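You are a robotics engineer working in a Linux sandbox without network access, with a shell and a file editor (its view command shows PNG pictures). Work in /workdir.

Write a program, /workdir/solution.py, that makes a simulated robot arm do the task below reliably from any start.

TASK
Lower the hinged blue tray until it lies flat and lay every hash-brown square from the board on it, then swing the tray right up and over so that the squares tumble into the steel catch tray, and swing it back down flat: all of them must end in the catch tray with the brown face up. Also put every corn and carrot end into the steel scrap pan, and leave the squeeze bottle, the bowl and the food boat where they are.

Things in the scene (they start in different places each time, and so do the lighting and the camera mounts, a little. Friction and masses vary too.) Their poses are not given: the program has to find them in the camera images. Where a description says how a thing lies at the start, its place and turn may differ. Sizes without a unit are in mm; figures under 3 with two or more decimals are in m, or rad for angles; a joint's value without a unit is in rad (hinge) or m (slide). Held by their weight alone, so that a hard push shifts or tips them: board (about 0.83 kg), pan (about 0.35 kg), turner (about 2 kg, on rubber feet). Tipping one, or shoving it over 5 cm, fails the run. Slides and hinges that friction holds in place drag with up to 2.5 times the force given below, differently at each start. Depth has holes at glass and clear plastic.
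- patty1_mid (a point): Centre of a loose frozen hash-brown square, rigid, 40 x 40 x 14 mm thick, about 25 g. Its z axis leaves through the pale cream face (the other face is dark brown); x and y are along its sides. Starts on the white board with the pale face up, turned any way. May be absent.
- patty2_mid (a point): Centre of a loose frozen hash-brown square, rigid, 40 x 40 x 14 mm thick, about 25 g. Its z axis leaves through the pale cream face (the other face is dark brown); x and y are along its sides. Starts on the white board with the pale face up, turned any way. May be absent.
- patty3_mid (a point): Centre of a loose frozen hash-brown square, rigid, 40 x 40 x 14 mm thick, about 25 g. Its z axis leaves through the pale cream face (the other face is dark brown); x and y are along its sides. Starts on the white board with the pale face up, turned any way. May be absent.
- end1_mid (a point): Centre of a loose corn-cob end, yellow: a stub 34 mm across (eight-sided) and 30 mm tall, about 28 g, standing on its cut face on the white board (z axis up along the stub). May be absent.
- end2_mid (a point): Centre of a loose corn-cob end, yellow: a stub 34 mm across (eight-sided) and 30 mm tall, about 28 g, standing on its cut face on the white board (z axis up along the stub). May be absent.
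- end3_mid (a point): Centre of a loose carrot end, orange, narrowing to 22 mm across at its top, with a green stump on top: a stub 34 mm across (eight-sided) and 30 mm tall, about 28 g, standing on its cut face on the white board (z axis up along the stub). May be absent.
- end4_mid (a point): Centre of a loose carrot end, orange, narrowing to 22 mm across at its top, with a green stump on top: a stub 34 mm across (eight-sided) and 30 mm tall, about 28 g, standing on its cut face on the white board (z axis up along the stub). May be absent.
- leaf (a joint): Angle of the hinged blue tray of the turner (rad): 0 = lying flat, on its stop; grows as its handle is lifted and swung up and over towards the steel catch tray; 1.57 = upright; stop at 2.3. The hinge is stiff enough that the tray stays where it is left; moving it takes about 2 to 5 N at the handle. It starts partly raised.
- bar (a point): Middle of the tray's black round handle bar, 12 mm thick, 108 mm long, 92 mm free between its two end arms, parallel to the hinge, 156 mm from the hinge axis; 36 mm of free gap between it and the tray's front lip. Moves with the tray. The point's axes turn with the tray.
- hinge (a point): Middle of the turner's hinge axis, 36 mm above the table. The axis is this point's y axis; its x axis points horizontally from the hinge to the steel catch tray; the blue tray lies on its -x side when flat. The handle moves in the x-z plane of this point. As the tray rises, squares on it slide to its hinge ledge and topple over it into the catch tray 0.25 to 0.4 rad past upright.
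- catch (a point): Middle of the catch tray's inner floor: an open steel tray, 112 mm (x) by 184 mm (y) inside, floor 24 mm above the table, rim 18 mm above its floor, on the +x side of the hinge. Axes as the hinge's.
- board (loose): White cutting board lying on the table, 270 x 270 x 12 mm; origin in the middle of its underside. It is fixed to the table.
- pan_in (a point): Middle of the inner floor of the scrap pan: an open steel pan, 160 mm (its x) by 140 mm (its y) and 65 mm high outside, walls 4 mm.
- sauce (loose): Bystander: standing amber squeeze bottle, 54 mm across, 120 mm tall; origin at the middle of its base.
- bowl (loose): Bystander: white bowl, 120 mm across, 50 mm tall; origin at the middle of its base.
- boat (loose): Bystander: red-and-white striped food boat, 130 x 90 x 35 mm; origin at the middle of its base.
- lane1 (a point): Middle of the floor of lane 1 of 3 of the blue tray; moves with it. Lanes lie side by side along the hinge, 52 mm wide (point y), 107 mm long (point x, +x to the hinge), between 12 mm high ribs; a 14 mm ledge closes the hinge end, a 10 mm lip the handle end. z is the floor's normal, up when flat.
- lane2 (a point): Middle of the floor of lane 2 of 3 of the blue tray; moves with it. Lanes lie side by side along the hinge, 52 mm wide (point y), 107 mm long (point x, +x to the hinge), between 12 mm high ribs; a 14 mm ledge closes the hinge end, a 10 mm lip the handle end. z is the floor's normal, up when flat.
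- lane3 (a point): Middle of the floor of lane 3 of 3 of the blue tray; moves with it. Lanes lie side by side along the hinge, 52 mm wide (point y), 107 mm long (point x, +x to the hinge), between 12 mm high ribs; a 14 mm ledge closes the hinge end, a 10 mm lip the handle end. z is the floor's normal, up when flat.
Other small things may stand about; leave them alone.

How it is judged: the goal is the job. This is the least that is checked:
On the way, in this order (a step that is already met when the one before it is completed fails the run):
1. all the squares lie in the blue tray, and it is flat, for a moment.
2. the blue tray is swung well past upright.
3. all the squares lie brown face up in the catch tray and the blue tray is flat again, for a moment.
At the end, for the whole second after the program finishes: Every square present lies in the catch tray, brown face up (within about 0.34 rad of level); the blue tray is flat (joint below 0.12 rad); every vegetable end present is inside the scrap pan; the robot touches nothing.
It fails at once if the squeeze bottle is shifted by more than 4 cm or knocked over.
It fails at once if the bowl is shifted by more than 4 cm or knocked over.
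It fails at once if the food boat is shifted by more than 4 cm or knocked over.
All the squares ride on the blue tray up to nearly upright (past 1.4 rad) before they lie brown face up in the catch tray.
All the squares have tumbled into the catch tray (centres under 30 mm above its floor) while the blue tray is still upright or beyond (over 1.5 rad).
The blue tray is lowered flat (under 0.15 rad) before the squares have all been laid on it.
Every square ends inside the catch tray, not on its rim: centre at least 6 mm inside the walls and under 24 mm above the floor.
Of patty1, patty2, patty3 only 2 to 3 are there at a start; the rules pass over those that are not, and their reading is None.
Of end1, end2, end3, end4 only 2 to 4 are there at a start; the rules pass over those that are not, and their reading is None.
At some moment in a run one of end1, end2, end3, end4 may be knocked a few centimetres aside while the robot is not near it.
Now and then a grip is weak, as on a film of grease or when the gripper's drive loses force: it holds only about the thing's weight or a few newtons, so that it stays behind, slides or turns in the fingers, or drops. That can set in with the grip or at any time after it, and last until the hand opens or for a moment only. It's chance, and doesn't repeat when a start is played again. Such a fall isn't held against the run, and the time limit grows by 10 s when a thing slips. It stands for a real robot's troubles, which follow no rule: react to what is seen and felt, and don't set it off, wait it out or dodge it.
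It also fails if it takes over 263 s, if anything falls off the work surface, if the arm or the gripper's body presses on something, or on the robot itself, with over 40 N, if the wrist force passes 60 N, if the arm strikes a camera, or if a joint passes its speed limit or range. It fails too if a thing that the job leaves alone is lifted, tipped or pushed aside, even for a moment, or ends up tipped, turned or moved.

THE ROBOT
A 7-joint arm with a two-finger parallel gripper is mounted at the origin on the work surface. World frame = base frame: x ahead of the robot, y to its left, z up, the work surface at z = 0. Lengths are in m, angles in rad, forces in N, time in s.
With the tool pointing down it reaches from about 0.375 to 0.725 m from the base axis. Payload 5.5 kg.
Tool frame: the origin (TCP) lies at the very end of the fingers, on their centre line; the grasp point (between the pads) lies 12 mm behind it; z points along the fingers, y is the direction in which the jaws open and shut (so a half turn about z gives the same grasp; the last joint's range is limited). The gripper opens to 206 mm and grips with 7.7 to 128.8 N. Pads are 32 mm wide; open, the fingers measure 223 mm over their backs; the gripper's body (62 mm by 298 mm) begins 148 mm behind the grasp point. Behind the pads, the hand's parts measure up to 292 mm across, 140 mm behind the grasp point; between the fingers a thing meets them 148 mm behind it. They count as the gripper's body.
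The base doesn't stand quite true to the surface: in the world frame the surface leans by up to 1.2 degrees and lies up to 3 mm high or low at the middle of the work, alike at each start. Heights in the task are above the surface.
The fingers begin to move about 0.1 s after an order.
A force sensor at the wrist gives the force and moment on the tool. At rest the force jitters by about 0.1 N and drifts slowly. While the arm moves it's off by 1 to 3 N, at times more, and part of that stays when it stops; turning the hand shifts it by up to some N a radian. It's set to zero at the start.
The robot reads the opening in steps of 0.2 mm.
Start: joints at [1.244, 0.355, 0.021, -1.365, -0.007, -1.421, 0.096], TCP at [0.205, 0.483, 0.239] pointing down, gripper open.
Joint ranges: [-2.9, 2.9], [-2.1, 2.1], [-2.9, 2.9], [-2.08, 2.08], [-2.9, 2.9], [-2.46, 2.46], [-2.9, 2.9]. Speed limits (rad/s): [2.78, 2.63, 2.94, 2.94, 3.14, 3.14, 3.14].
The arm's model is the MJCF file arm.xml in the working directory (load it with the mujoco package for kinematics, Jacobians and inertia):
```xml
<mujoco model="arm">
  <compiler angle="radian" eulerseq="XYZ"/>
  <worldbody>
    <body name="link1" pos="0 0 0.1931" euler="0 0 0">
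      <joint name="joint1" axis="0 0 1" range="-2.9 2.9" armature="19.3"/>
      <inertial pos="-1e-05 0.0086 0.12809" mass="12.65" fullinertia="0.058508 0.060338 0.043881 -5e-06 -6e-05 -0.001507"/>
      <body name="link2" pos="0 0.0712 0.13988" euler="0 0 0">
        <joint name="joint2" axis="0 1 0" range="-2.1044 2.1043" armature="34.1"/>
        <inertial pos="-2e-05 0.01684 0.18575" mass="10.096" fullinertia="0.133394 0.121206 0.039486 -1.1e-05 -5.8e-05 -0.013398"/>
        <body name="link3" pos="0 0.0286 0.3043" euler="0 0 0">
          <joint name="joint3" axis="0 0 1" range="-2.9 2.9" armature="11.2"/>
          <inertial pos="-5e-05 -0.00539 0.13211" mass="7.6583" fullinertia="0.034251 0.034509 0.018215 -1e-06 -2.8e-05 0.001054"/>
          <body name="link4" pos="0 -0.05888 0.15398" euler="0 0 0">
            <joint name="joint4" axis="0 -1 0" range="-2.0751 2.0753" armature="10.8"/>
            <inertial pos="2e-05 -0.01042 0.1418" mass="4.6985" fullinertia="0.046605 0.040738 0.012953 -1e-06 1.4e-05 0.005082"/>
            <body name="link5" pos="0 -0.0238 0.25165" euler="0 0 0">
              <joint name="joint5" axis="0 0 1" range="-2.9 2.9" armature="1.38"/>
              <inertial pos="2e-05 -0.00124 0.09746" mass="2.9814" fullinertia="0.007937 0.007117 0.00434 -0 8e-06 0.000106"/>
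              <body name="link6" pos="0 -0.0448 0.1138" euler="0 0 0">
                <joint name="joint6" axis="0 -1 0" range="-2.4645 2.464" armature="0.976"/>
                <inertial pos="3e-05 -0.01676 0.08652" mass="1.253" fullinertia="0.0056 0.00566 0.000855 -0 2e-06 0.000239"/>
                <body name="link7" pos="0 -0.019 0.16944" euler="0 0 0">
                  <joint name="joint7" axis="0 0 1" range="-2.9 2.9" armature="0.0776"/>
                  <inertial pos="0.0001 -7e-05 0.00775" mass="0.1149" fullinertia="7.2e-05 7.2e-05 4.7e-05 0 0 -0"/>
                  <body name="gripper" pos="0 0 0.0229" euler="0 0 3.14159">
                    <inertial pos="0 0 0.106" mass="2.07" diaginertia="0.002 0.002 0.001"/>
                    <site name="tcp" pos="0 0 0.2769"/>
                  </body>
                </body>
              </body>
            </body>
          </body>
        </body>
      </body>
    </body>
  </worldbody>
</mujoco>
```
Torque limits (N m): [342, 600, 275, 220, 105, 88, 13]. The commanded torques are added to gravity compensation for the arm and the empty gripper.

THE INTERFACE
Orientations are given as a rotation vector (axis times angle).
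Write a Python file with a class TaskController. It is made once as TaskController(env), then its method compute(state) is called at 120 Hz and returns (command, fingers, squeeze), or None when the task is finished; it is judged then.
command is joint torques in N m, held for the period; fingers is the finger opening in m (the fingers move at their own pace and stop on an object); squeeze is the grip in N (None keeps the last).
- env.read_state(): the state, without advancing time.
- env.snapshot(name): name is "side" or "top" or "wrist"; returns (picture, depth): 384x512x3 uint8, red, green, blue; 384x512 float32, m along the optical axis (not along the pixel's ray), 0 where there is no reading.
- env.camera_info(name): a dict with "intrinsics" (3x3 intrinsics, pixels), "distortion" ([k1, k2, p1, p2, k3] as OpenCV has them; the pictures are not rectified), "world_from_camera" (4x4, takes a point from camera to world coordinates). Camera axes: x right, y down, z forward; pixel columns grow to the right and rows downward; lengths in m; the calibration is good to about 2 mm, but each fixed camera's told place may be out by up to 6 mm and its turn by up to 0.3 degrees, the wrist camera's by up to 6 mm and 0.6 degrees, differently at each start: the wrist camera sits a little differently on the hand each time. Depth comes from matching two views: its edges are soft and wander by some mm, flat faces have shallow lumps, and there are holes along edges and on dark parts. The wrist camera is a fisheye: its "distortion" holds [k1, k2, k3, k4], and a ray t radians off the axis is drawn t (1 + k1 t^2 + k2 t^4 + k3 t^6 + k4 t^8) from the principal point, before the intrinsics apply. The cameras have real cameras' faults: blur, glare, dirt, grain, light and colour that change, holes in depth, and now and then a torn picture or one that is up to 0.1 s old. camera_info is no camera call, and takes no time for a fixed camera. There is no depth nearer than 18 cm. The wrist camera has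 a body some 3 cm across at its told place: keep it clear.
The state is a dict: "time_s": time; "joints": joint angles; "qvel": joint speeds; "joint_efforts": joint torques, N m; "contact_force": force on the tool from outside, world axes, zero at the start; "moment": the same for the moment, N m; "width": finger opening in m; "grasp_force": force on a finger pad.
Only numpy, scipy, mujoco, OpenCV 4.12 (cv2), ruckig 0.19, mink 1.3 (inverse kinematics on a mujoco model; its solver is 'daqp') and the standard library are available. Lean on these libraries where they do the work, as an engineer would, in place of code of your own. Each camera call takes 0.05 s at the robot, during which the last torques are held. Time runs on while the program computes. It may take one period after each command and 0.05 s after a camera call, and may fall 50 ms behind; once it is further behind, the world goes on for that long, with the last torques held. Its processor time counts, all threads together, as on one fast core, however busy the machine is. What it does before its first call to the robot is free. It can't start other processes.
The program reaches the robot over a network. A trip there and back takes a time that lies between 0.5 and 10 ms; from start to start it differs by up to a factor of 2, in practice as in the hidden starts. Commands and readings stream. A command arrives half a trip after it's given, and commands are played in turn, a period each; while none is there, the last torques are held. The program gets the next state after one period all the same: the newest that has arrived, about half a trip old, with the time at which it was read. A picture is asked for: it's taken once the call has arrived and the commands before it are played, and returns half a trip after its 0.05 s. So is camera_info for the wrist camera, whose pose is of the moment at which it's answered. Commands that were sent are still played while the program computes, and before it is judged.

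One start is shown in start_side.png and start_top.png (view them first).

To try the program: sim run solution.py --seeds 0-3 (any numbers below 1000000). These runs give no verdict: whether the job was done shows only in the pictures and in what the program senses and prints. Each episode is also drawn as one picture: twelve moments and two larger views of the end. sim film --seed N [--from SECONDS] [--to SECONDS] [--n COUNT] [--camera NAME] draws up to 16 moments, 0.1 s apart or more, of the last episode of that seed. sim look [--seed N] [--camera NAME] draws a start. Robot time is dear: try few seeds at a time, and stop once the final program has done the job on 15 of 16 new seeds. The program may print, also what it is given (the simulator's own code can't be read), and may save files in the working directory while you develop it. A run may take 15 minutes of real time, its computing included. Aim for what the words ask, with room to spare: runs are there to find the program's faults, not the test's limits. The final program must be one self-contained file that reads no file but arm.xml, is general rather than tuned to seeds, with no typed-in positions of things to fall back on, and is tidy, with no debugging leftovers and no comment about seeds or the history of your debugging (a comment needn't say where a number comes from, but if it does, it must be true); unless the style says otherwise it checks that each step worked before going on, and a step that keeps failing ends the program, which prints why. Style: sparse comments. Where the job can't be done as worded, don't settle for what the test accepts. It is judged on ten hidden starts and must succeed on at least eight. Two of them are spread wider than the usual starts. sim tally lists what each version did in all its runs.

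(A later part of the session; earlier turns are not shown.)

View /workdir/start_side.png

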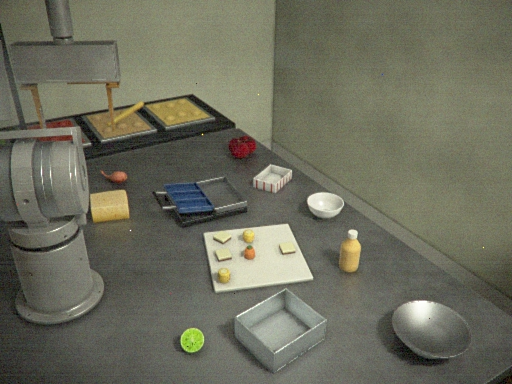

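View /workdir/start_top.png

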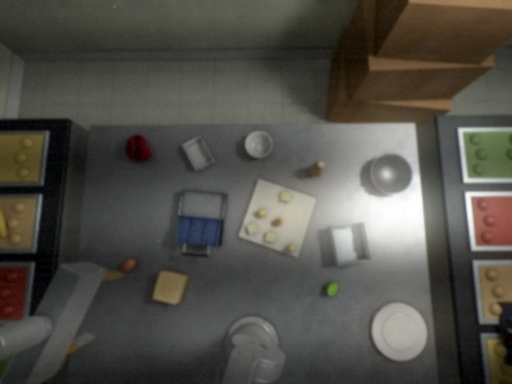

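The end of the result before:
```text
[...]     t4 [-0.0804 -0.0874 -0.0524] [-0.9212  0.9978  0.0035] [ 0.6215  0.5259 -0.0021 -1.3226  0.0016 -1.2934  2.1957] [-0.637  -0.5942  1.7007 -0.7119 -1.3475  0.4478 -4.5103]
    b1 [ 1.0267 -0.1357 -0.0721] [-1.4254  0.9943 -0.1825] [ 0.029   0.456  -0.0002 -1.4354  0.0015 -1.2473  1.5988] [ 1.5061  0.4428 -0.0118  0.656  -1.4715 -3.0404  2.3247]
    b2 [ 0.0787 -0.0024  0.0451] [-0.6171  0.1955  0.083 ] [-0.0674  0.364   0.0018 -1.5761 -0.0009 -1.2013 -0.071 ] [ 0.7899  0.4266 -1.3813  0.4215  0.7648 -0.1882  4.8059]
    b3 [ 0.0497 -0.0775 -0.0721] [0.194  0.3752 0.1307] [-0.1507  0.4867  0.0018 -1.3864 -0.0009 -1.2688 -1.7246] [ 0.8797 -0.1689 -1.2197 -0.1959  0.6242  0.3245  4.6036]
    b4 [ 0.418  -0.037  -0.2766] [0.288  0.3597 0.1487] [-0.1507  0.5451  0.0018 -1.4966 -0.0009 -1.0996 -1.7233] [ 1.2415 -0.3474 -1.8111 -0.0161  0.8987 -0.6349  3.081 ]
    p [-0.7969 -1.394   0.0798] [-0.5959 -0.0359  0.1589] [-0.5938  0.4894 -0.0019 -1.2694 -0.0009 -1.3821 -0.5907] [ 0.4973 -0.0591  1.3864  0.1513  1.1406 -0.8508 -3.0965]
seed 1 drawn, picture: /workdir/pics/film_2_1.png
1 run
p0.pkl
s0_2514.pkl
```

```bash
cd /workdir; cat > dev/v1.py <<'E'
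import pickle,cv2,numpy as np,sys,glob
def cloud(s):
    i=s['info'];K=i['intrinsics'];T=i['world_from_camera'];d=s['depth']
    v,u=np.mgrid[:384,:512]
    px=np.stack([u,v],-1).reshape(-1,1,2).astype(float)
    n=(cv2.fisheye.undistortPoints(px,K,i['distortion']) if s['cam']=='wrist' else cv2.undistortPoints(px,K,i['distortion'])).reshape(384,512,2)
    return (np.dstack([n,np.ones((384,512))])*d[...,None])@T[:3,:3].T+T[:3,3]
def pair(s):
    P=cloud(s);h=cv2.applyColorMap(np.clip((P[...,2]+.02)/.12*255,0,255).astype(np.uint8),cv2.COLORMAP_TURBO);h[s['depth']==0]=0
    return np.hstack([s['rgb'][...,::-1],h])
if __name__=='__main__':
    D=pickle.load(open(sys.argv[1],'rb'));S={s['name']:s for s in D['shots']}
    o=[pair(S[n])[:310] for n in ('t1','t2','t3','t4','b1','b2','b4','p')]
    cv2.imwrite('m1.png',np.vstack([np.hstack(o[i:i+2]) for i in range(0,8,2)]))
    np.set_printoptions(precision=4,suppress=True,linewidth=150)
    for s in D['shots'][3::2]: print((np.linalg.inv(s['tool'])@s['info']['world_from_camera'])[:3].ravel())
    L=np.array(D['log'])
    for r in L[300:800:10]: print(r[0],(r[5:8]-r[1:4])*1e3,(r[15:22]-r[8:15])*1e3,r[22:29].round(1))
E
python dev/v1.py data/s0*
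```

View /workdir/m1.png

```text
[ 0.0002 -0.9804 -0.1972  0.0734  1.      0.0002 -0.0003  0.0091  0.0003 -0.1972  0.9804 -0.2572]
[ 0.0002 -0.9804 -0.1971  0.0735  1.      0.0002 -0.0001  0.0091  0.0001 -0.1971  0.9804 -0.2572]
[ 0.0001 -0.9804 -0.1971  0.0735  1.      0.0001 -0.0001  0.0091  0.0001 -0.1971  0.9804 -0.2572]
[ 0.0001 -0.9804 -0.1971  0.0735  1.      0.0002 -0.0001  0.0091  0.0001 -0.1971  0.9804 -0.2572]
[ 0.0001 -0.9804 -0.1971  0.0735  1.      0.0001 -0.0001  0.0091  0.0001 -0.1971  0.9804 -0.2572]
[ 0.0002 -0.9804 -0.1971  0.0734  1.      0.0002 -0.0001  0.0091  0.0001 -0.1971  0.9804 -0.2572]
[ 0.0001 -0.9804 -0.1971  0.0734  1.      0.0001 -0.0001  0.0091  0.0001 -0.1971  0.9804 -0.2572]
[ 0.0001 -0.9804 -0.1971  0.0734  1.      0.0001 -0.0001  0.0091  0.0001 -0.1971  0.9804 -0.2572]
[ 0.0001 -0.9804 -0.197   0.0734  1.      0.0002 -0.0001  0.0091  0.0001 -0.197   0.9804 -0.2572]
2.775 [ 0.7766 -1.1157  0.1251] [ 2.5756 -0.2232 -0.0055 -0.7298 -0.0759  0.1745  4.4914] [ 18.2  31.3 -13.4  -8.6   5.5   4.8   0.4]
2.8583 [ 0.6898 -0.8899  0.0101] [ 2.0895 -0.231   0.0292 -0.3994 -0.0748 -0.2614  4.479 ] [ 18.2  30.9 -13.3  -9.6   5.4   4.8   0.5]
2.9417 [ 0.495  -0.6873 -0.0495] [ 1.5626 -0.242   0.0478 -0.2376 -0.0657 -0.2471  4.5225] [ 17.9  29.4 -13.2 -10.1   5.5   4.9   0.6]
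3.1417 [ 0.079  -0.222  -0.1701] [ 0.4747 -0.2245  0.0326  0.1346 -0.0917 -0.2567  1.4751] [ 16.7  30.2 -12.9  -9.3   5.4   4.8   0.4]
3.225 [ 0.1106 -0.2971 -0.2644] [ 0.4367 -0.3759  0.0339  0.1393 -0.0646 -0.2424  1.0678] [ 23.2  19.8 -13.2 -11.    5.5   4.8   0.8]
3.3083 [ 0.201  -0.4549 -0.6653] [ 0.401  -1.1668 -0.0333 -0.0423 -0.0603 -0.1513  2.3333] [ 26.5  -4.2 -14.4 -12.3   5.4   4.7   1.1]
3.3917 [ 0.1565 -0.7902 -1.7186] [ 0.3856 -3.2621 -0.1541 -0.3658  0.0681  0.0988  4.1051] [ 27.7 -36.9 -14.1 -12.8   5.5   4.9   1.2]
3.475 [ 0.0563 -1.2399 -2.8964] [ 0.2879 -5.6679 -0.014  -0.7472  0.1365  0.4474  5.2872] [ 27.3 -51.2 -12.9 -12.5   5.5   5.1   1.2]
3.5583 [ 0.0432 -1.644  -3.2204] [ 0.3484 -6.342   0.1034 -0.8462  0.2722  0.8374  5.7218] [ 23.2 -43.3 -14.2 -10.7   5.4   5.4   1.1]
3.6417 [ 0.0366 -1.791  -2.8734] [ 0.342  -5.6869  0.1472 -0.7933  0.3928  1.2267  4.7965] [ 20.6 -35.5 -13.6 -10.1   5.6   5.6   0.9]
3.725 [ 0.4508 -1.5662 -2.2829] [ 0.256  -4.4723  0.1272 -0.6016  0.5092  0.4887  2.9011] [ 19.3 -31.4 -12.9 -10.2   5.7   4.8   0.9]
3.8083 [ 0.8877 -1.3223 -1.6856] [ 0.2167 -3.2106  0.11   -0.3785  0.5769 -0.3473  1.5223] [ 19.4 -30.9 -13.1  -9.3   5.7   4.8   0.9]
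3.8917 [ 0.8864 -0.9021 -1.2451] [ 0.1639 -2.1861  0.1404 -0.2162 -0.2278 -0.6426  0.7629] [ 19.6 -33.8 -13.6  -9.1   4.9   4.7   0.9]
3.975 [ 0.7987 -0.6435 -0.934 ] [ 0.1505 -1.4647  0.0805 -0.1136 -0.7427 -0.6262  0.3123] [ 19.7 -31.3 -13.2 -10.1   4.9   4.7   0.9]
4.0583 [ 0.8568 -0.587  -0.6768] [ 0.1025 -0.9052  0.0939 -0.0051 -0.7393 -0.7238  0.103 ] [ 19.4 -29.5 -13.   -9.2   4.8   4.6   0.9]
4.1417 [ 0.9673 -0.4815 -0.4858] [ 0.0448 -0.5394  0.0944  0.0024 -0.7166 -0.9165  0.0181] [ 18.1 -28.8 -13.   -9.3   4.8   4.3   0.8]
4.225 [ 1.0062 -0.3227 -0.3514] [ 0.0682 -0.3145  0.1068  0.0059 -0.7203 -1.1568 -0.1325] [ 14.2 -27.8 -13.   -9.    4.7   4.2   0.6]
4.3083 [ 0.9176 -0.0264 -0.229 ] [ 0.0431 -0.1279  0.1268  0.0404 -0.7619 -1.4463 -1.4348] [  9.8 -29.4 -13.4  -8.    4.5   4.    0.3]
4.3917 [ 0.7342  0.237  -0.1615] [-0.075  -0.0211  0.2497  0.1467 -0.7978 -1.6853 -3.4268] [  9.  -25.  -12.6  -8.1   4.3   3.8   0.2]
4.475 [ 0.5812  0.4225 -0.0936] [-0.1255  0.008   0.4633  0.1334 -0.8831 -1.7888 -4.8886] [ 11.1 -28.  -10.5  -9.    4.2   3.6   0.2]
4.5583 [ 0.4929  0.4907 -0.0162] [-0.2704  0.0842  0.7916  0.1195 -1.0006 -1.8191 -5.3909] [ 14.4 -29.5 -10.   -9.9   4.1   3.4   0.4]
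4.6417 [ 0.4568  0.4945 -0.0129] [-0.4069  0.0796  1.0084  0.1268 -1.1135 -1.8341 -5.0714] [ 17.3 -31.9  -9.7 -10.3   3.9   3.1   0.4]
4.725 [ 0.4045  0.4797 -0.0208] [-0.5744  0.0763  1.202   0.1617 -1.1951 -1.8132 -4.9889] [ 14.4 -32.9  -9.   -9.7   3.6   3.    0.3]
4.8083 [ 0.3992  0.478  -0.0021] [-0.707   0.0961  1.379   0.1535 -1.2618 -1.8254 -4.9223] [ 14.5 -31.3  -8.6 -10.2   3.4   2.6   0.3]
4.8917 [ 0.3824  0.4286 -0.0181] [-0.7746  0.0542  1.5296  0.155  -1.2966 -1.7924 -4.8979] [ 14.5 -31.3  -6.9  -9.5   3.3   2.6   0.2]
4.975 [ 0.3846  0.4551 -0.0112] [-0.8608  0.0458  1.62    0.127  -1.3543 -1.8158 -4.8504] [ 12.2 -33.1  -6.4  -9.8   2.9   2.4   0.1]
5.175 [ 0.3761  0.4447 -0.019 ] [-0.9412 -0.0026  1.7316  0.0886 -1.3903 -1.7904 -4.8269] [ 12.  -28.3  -4.7  -9.6   2.9   2.1   0.1]
5.2583 [ 0.1827  0.2375 -0.0232] [-0.9415  0.3062  1.8042  0.5766 -1.3838 -1.9593 -0.9439] [11.2 -7.9 -4.1  0.8  2.7  1.7  0.7]
5.3417 [-0.6605 -0.608   0.0349] [-0.5736  2.3479  1.8003  3.4662 -1.4098 -2.9759  6.9541] [17.6 39.9 -1.9 18.6  2.6  0.9  1.1]
5.425 [-0.7924 -1.245   0.6413] [ 0.2593  5.6022  1.7032  6.6018 -1.3748 -5.4739  9.4606] [21.3 60.6 -1.3 21.6  2.5 -0.9  1.2]
5.5083 [ 0.3906 -0.7741  0.9791] [ 0.7697  6.8813  1.5569  7.6323 -1.3078 -9.5768  8.9789] [20.6 55.7 -0.6 19.2  2.5 -4.2  1.2]
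5.5917 [2.1788 0.3833 1.0054] [  0.9358   6.5488   1.3521   7.1944  -1.2175 -13.9733   7.6908] [19.3 43.6 -1.  14.9  2.3 -6.   1. ]
5.675 [2.3897 0.6592 0.841 ] [  0.8705   5.3953   1.1204   5.9725  -1.1116 -13.51     5.5177] [18.7 37.3 -1.7 12.   2.1 -5.6  0.9]
5.7583 [1.6474 0.3319 0.6213] [  0.7192   4.0383   0.929    4.5215  -1.0314 -10.3805   3.1539] [16.9 36.9 -0.6 11.   2.1 -5.3  0.9]
5.8417 [ 0.7344 -0.145   0.4061] [ 0.5476  2.8283  0.7925  3.2663 -0.9394 -6.9907  1.5217] [18.9 34.4 -0.5 11.4  2.  -5.   0.9]
5.925 [ 0.0061 -0.4573  0.2427] [ 0.3438  1.8613  0.653   2.2211 -0.8736 -4.3083  0.6213] [18.2 33.2  0.3 11.1  1.8 -5.   0.9]
6.0083 [-0.4809 -0.6644  0.1633] [ 0.1922  1.2016  0.5487  1.4129 -0.8006 -2.3841  0.2521] [17.2 34.  -0.9 10.9  1.7 -5.1  0.9]
6.0917 [-0.7248 -0.7613  0.099 ] [ 0.1059  0.7418  0.4676  0.8726 -0.7277 -1.2988  0.0486] [18.1 34.6 -0.5 11.9  1.7 -5.   0.9]
6.175 [-0.819  -0.7878  0.0742] [ 0.1262  0.4718  0.3813  0.5035 -0.7118 -0.6898  0.0612] [18.4 31.6 -0.6  9.7  1.5 -5.1  0.8]
6.2583 [-0.828  -0.6945  0.0547] [ 0.0294  0.3278  0.3222  0.3315 -0.6434 -0.2974 -0.1719] [16.6 24.4 -0.6  4.6  1.5 -5.   0.5]
6.3417 [-0.6806 -0.5123  0.0175] [-0.0223  0.1874  0.3475  0.2161 -0.649  -0.0874 -1.5497] [16.6 17.   0.6  2.9  1.3 -4.8  0.3]
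6.425 [-0.4332 -0.3262 -0.0006] [-0.055   0.0082  0.471  -0.0041 -0.6741  0.0827 -3.3998] [17.  17.7  1.1  1.9  1.3 -4.8  0.2]
6.5083 [-0.2045 -0.1774 -0.0185] [-0.0744 -0.2017  0.6702 -0.2763 -0.7803  0.3013 -4.7799] [16.5 18.4  1.9  3.1  1.  -4.8  0.2]
6.5917 [-0.1006 -0.0955 -0.0656] [-0.1663 -0.3992  0.9007 -0.4457 -0.9249  0.3966 -5.0284] [16.8 26.7  2.4  8.   0.9 -4.8  0.4]
6.675 [-0.0851 -0.0909 -0.0617] [-0.2913 -0.4454  1.1174 -0.506  -1.0303  0.3999 -4.7261] [16.2 30.   4.3  9.5  0.8 -4.8  0.4]
6.7583 [-0.0819 -0.1063 -0.0641] [-0.3787 -0.5169  1.3154 -0.5959 -1.1445  0.4473 -4.6526] [16.3 28.6  4.9  9.4  0.6 -4.7  0.3]
6.8417 [-0.0611 -0.1231 -0.0534] [-0.4489 -0.5372  1.4683 -0.6371 -1.1967  0.4383 -4.6233] [14.8 26.9  5.6  8.1  0.3 -4.7  0.3]
6.925 [-0.1075 -0.1031 -0.0736] [-0.5718 -0.5833  1.583  -0.6472 -1.2841  0.4672 -4.5316] [14.4 26.4  6.6  8.6  0.1 -4.6  0.2]
7.0083 [-0.087  -0.0867 -0.0652] [-0.6164 -0.6096  1.6567 -0.7066 -1.3262  0.4567 -4.4872] [13.  26.2  7.3  8.6 -0.1 -4.6  0.2]
7.2083 [-0.0622 -0.0478 -0.0618] [-0.6518 -0.6418  1.7619 -0.7519 -1.3527  0.4334 -4.4634] [ 3.9 14.5  8.3  3.5 -0.5 -4.5  0.1]
```

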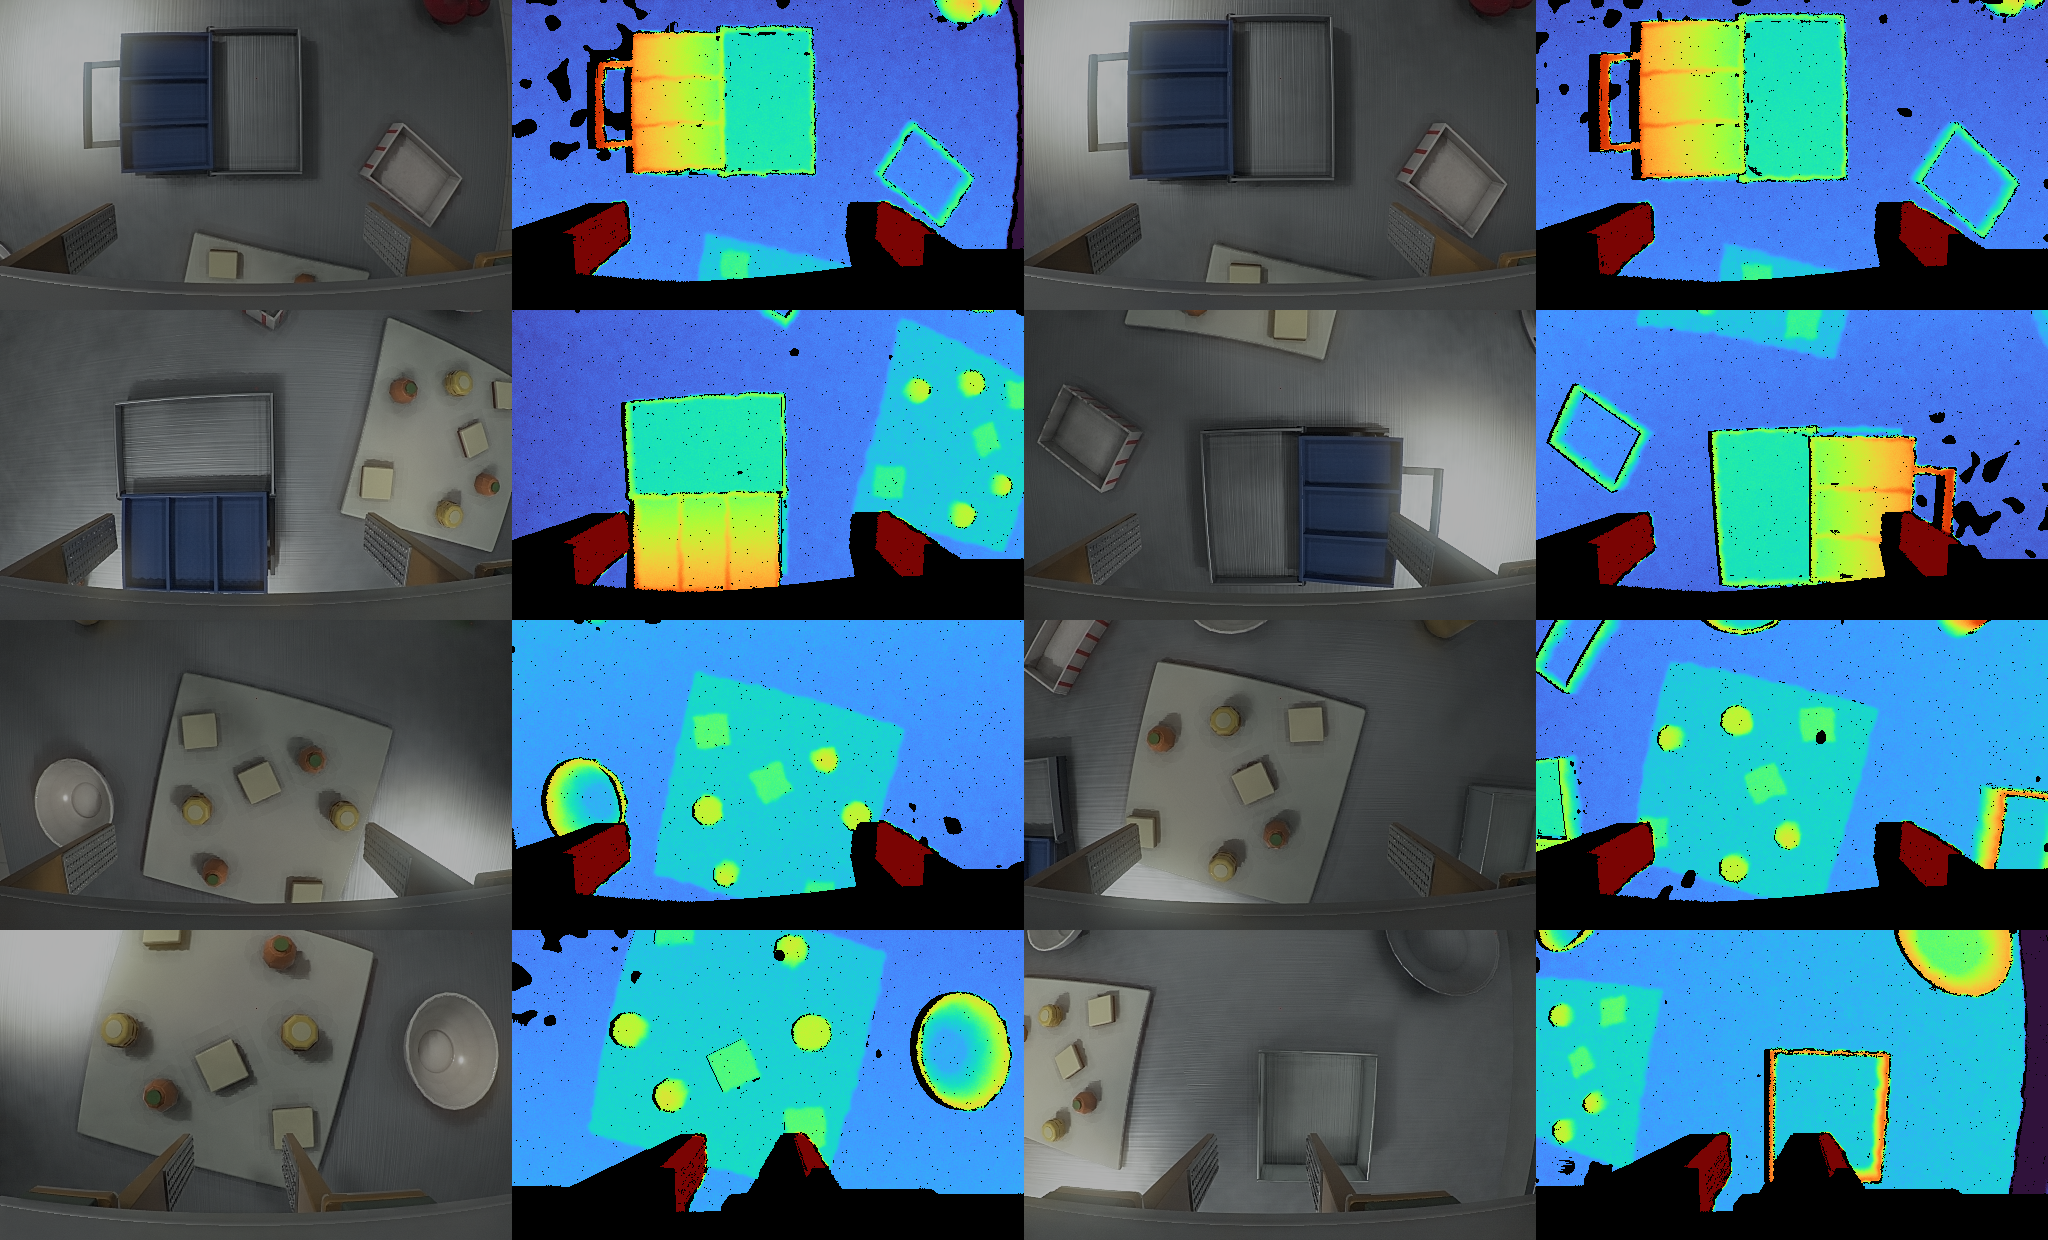

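```bash
cd /workdir; cat > dev/v2.py <<'E'
import sys;sys.path.insert(0,'dev')
from v1 import *
from scipy import ndimage,optimize
from scipy.spatial.transform import Rotation as Ro
np.set_printoptions(precision=4,suppress=True,linewidth=150)
D=pickle.load(open(glob.glob('data/s0*')[0],'rb'))
S=D['shots'][3:]
for a,b in zip(S[::2],S[1::2]):
    m=(a['depth']>0)&(b['depth']>0); e=(a['depth']-b['depth'])[m]
    print(a['name'],'diff',np.median(e)*1e3,np.median(abs(e))*1e3,'holes',(a['depth'][:200]==0).mean(),((a['depth']==0)&(b['depth']==0))[:200].mean())
def plane(P,z0):
    P=P[abs(P[:,2]-z0)<.02]
    for t in (.02,.008,.004,.003,.002,.002):
        if t==.02: c=np.array([0,0,np.median(P[:,2])])
        A=np.c_[P[:,0]-.5,P[:,1],np.ones(len(P))];r=P[:,2]-A@c;k=abs(r)<t;c=np.linalg.lstsq(A[k],P[k,2],rcond=None)[0]
    return c,r[k].std(),k.mean()
for s in S[::2]:
    P=cloud(s);ok=s['depth']>0
    c,sd,f=plane(P[ok],0);print(s['name'],c,sd,f)
    if s['name'][0]=='b':
        h=P[...,2]-c[0]*(P[...,0]-.5)-c[1]*P[...,1]-c[2]
        m=ok&(h>.02)&(h<.06)&(abs(P[...,0]-.55)<.14)&(abs(P[...,1]+.08)<.16)
        l,n=ndimage.label(m)
        o=[np.r_[P[l==i][:,:2].mean(0),np.percentile(h[l==i],80),(l==i).sum()/1000] for i in range(1,n+1) if (l==i).sum()>200]
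        print(np.array(sorted(o,key=lambda r:r[1]))*1000)
s=[s for s in S if s['name']=='t2'][0]
P=cloud(s);ok=s['depth']>0;c,_,_=plane(P[ok],0);P[...,2]-=c[0]*(P[...,0]-.5)+c[1]*P[...,1]+c[2]
Q=P[ok];C=s['rgb'][ok][:,::-1]
im=np.full((1000,1600,3),255,np.uint8)
def put(u,v,C):
    k=(u>=0)&(u<1599)&(v>=0)&(v<999)
    for a in (0,1):
        for b in (0,1): im[v[k].astype(int)+a,u[k].astype(int)+b]=np.clip(C[k]*1.5,0,255)
for y0,v0 in ((.258,480),(.31,960)):
    k=(abs(Q[:,1]-y0)<.015);put((Q[k,0]-.33)*4000,v0-Q[k,2]*4000,C[k])
for x in range(0,1600,40): cv2.line(im,(x,0),(x,999),(0,0,255) if x%200==0 else (220,220,220),1)
for x in range(0,1000,40): cv2.line(im,(0,x),(1599,x),(220,220,220),1)
cv2.imwrite('m1.png',im)
cv2.imwrite('m2.png',cv2.resize(np.clip(s['rgb'][:200,40:330,::-1]*1.8,0,255).astype(np.uint8),None,fx=4,fy=4,interpolation=cv2.INTER_CUBIC))
E
python dev/v2.py
```

View /workdir/m1.png

View /workdir/m2.png

```text
t1 diff 0.11263788 0.9691119 holes 0.06787109375 0.0284765625
t2 diff 0.051110983 0.84227324 holes 0.070673828125 0.03416015625
t3 diff 0.01886487 0.8331835 holes 0.01603515625 0.007353515625
t4 diff 0.0094771385 0.844568 holes 0.043251953125 0.01705078125
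b1 diff 0.002965331 0.83369017 holes 0.012939453125 0.00482421875
b2 diff 0.002115965 0.84784627 holes 0.01814453125 0.00796875
b3 diff -0.005081296 0.8460432 holes 0.04546875 0.017236328125
b4 diff -0.00040233135 0.75915456 holes 0.0514453125 0.017763671875
p diff 0.005096197 0.90813637 holes 0.025654296875 0.0144140625
t1 [ 0.     -0.0208  0.0022] 0.0008740555993479536 0.8096175478065242
t2 [ 0.0002 -0.0211  0.0025] 0.0008361275819873378 0.8146009231115614
t3 [-0.0031 -0.0173  0.0022] 0.0009868218222294485 0.5429255476926989
t4 [ 0.0048 -0.0147  0.0009] 0.0008448268738265385 0.8175338635713756
b1 [ 0.005  -0.0115  0.0026] 0.0009576625307454811 0.5577250519794991
[[ 607.2469 -120.8216   26.2805 1112.    ]
 [ 477.6556  -88.3793   43.7114  616.    ]
 [ 538.7538  -59.8857   25.9333 1118.    ]
 [ 609.8717  -29.7668   41.7936  727.    ]
 [ 438.3987  -24.9881   42.127   606.    ]
 [ 592.1366   49.5386   42.1801  526.    ]
 [ 476.4494   73.3445   25.4049  233.    ]]
b2 [-0.0377 -0.0064  0.0103] 0.0011229079002445634 0.30917098352074796
[[ 598.8616 -118.3114   23.4595 1021.    ]
 [ 470.0552  -84.7758   35.8249  492.    ]
 [ 601.7325  -27.4174   38.6864  723.    ]
 [ 428.6641  -19.489    32.0737  518.    ]
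 [ 584.7333   52.3217   39.0038  481.    ]]
b3 [-0.     -0.0209  0.0015] 0.0008277090194809857 0.6022535775771763
[[ 596.4011 -127.6604   26.5946 1092.    ]
 [ 467.7624  -92.3592   44.0469  633.    ]
 [ 526.7122  -66.0897   26.2496 1157.    ]
 [ 599.0614  -35.5761   42.8822  764.    ]
 [ 427.6178  -28.6242   42.2912  698.    ]
 [ 581.608    43.9394   43.7576  576.    ]
 [ 464.6928   70.3431   26.4467  478.    ]]
b4 [-0.0084  0.0276  0.0114] 0.0010960233588282356 0.24304949391772682
[[ 598.0203 -122.8715   23.7935 1074.    ]
 [ 468.5483  -92.4097   39.0887  788.    ]
 [ 598.9345  -35.2197   35.6458 1059.    ]
 [ 427.0916  -28.2056   33.6041  858.    ]
 [ 581.2096   44.1096   33.6004  689.    ]]
p [-0.001  -0.0151  0.0027] 0.0008679818395294169 0.711983907071225
```

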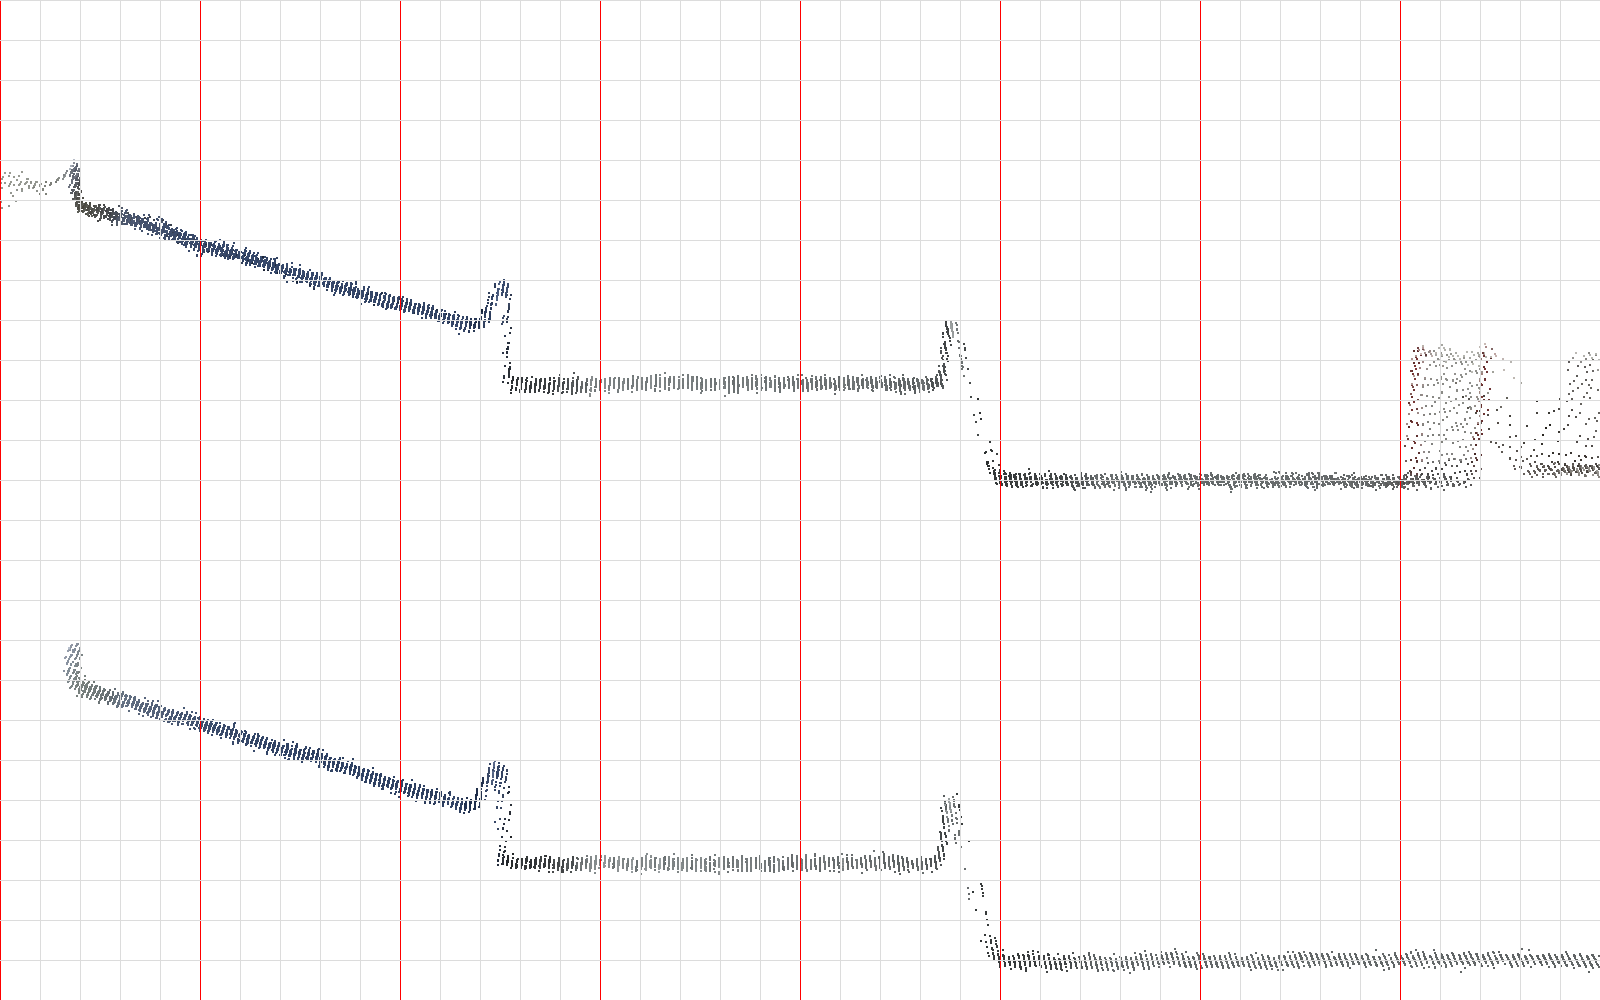

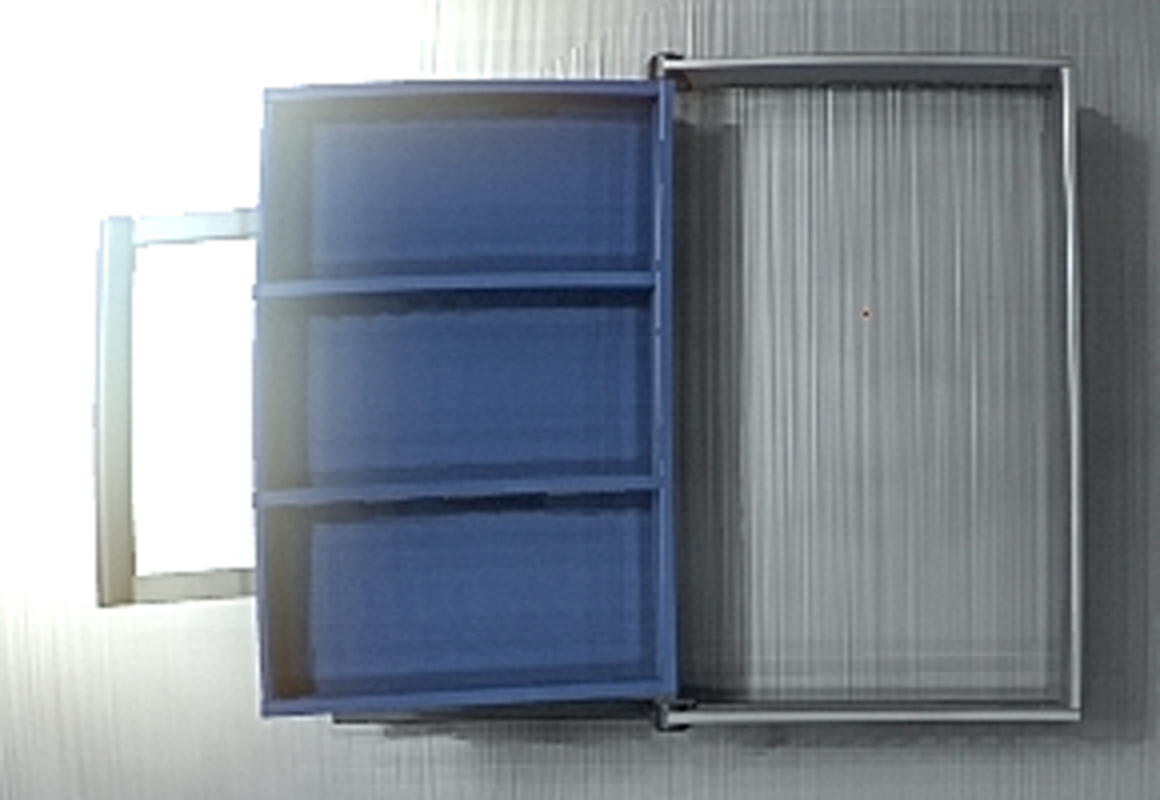

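```bash
cd /workdir; cat > dev/v3.py <<'E'
import sys;sys.path.insert(0,'dev')
from v1 import *
from scipy import optimize
from scipy.spatial.transform import Rotation as Ro
np.set_printoptions(precision=4,suppress=True,linewidth=150)
D=pickle.load(open(glob.glob('data/s0*')[0],'rb'))
S=D['shots'][3:]
def plane(P):
    P=P[abs(P[:,2])<.02];c=np.array([0,-.018,.002])
    for t in (.005,.004,.003,.002,.002):
        A=np.c_[P[:,0]-.5,P[:,1],np.ones(len(P))];r=P[:,2]-A@c;k=abs(r)<t;c=np.linalg.lstsq(A[k],P[k,2],rcond=None)[0]
    return c
def sdf(P,B):
    B=np.array(B)/1000;lo=B[:,0::2];hi=B[:,1::2]
    q=np.maximum(lo-P[:,None],P[:,None]-hi)
    return (np.linalg.norm(np.maximum(q,0),axis=2)+np.minimum(q.max(2),0)).min(1)
def res(p,Q):
    x,y,yaw,th,cx,fl,pitch,bz,lip=p
    L=Ro.from_euler('z',-yaw).apply(Q-[x,y,.036]);T=Ro.from_euler('y',-th).apply(L)
    w=1.5*pitch+1.5
    tray=[(lip-3,lip+110,-w,w,fl-3,fl),(lip-3,lip,-w,w,fl,fl+10),(lip+107,lip+110,-w,w,fl,fl+14)]+[(lip,lip+107,k*pitch-1.5,k*pitch+1.5,fl,fl+12) for k in (-1.5,-.5,.5,1.5)]
    c=[(cx-59,cx+59,-95,95,-16,-12),(cx+56,cx+59,-95,95,-16,6),(cx-59,cx+59,92,95,-16,6),(cx-59,cx+59,-95,-92,-16,6)]
    bar=np.hypot(np.hypot(T[:,0]+.156,T[:,2]-bz/1000),np.maximum(abs(T[:,1])-.054,0))-.006
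    return np.minimum(np.minimum(sdf(T,tray),sdf(L,c)),bar)*1000
for s in S[:8]:
    P=cloud(s)[s['depth']>0];c=plane(P);n=np.array([-c[0],-c[1],1]);R=Ro.align_vectors([0,0,1],n)[0]
    P=R.apply(P-[.5,0,c[2]])+[.5,0,0]
    Q=P[(abs(P[:,0]-.43)<.16)&(abs(P[:,1]-.28)<.12)&(P[:,2]>.02)&(P[:,2]<.12)][::2]
    r=optimize.least_squares(res,[.456,.28,0,.29,60,0,55,3,-111],args=(Q,),loss='cauchy',x_scale=[.001,.001,.01,.01,1,1,1,1,1])
    print(s['name'],r.x,np.mean(abs(r.fun)<2))
    if s['name']=='t1':
        x,y,yaw,th=r.x[:4];L=Ro.from_euler('z',-yaw).apply(Q-[x,y,.036]);T=Ro.from_euler('y',-th).apply(L)*1000
        k=(T[:,0]<-145)&(abs(T[:,1])<40);print('bar',np.percentile(T[k],[5,25,50,75,95],axis=0))
E
python dev/v3.py
```

```text
t1 [   0.454     0.3059    0.0136    0.2988   55.1007    0.529    55.809     0.2234 -110.7873] 0.9290583564311934
bar [[-161.3513  -36.6594  -11.1759]
 [-158.8032  -22.2581    3.6456]
 [-156.1953   -3.8909    4.9071]
 [-154.7379   15.9143    5.976 ]
 [-152.308    32.5993    7.0991]]
t1 [   0.4538    0.3056    0.0165    0.3004   54.7932    0.4805   55.4943   -0.3311 -110.9464] 0.9317362571342745
bar [[-161.0703  -37.0282  -10.8208]
 [-158.5164  -21.5633    3.3631]
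 [-156.4204   -3.9108    4.6246]
 [-154.428    18.4555    5.5624]
 [-151.8152   35.9774    6.8012]]
t2 [   0.4535    0.3061    0.0137    0.2999   55.7794    0.5633   55.9099   -0.1886 -110.8094] 0.9495412844036697
t2 [   0.4534    0.306     0.0152    0.2984   56.2483    0.6707   55.6941    0.1029 -110.6672] 0.9475059382422802
t3 [    5.8959     0.4026     0.016      0.298  -5385.1751 -1596.7407    55.2826     3.     -5311.747 ] 0.9632670700086431
t3 [  0.0061   0.3082   0.0159   0.297  505.2377 135.1     55.5512 501.2797 319.9145] 0.9717945028061592
t4 [   0.466     0.3131    0.0148    0.2993   54.495     2.8882   55.7239   -0.6779 -111.7545] 0.9616826634673066
t4 [   0.4685    0.3135    0.0125    0.2997   52.342     2.1705   55.8983    8.8535 -113.9992] 0.9587358645997154
```

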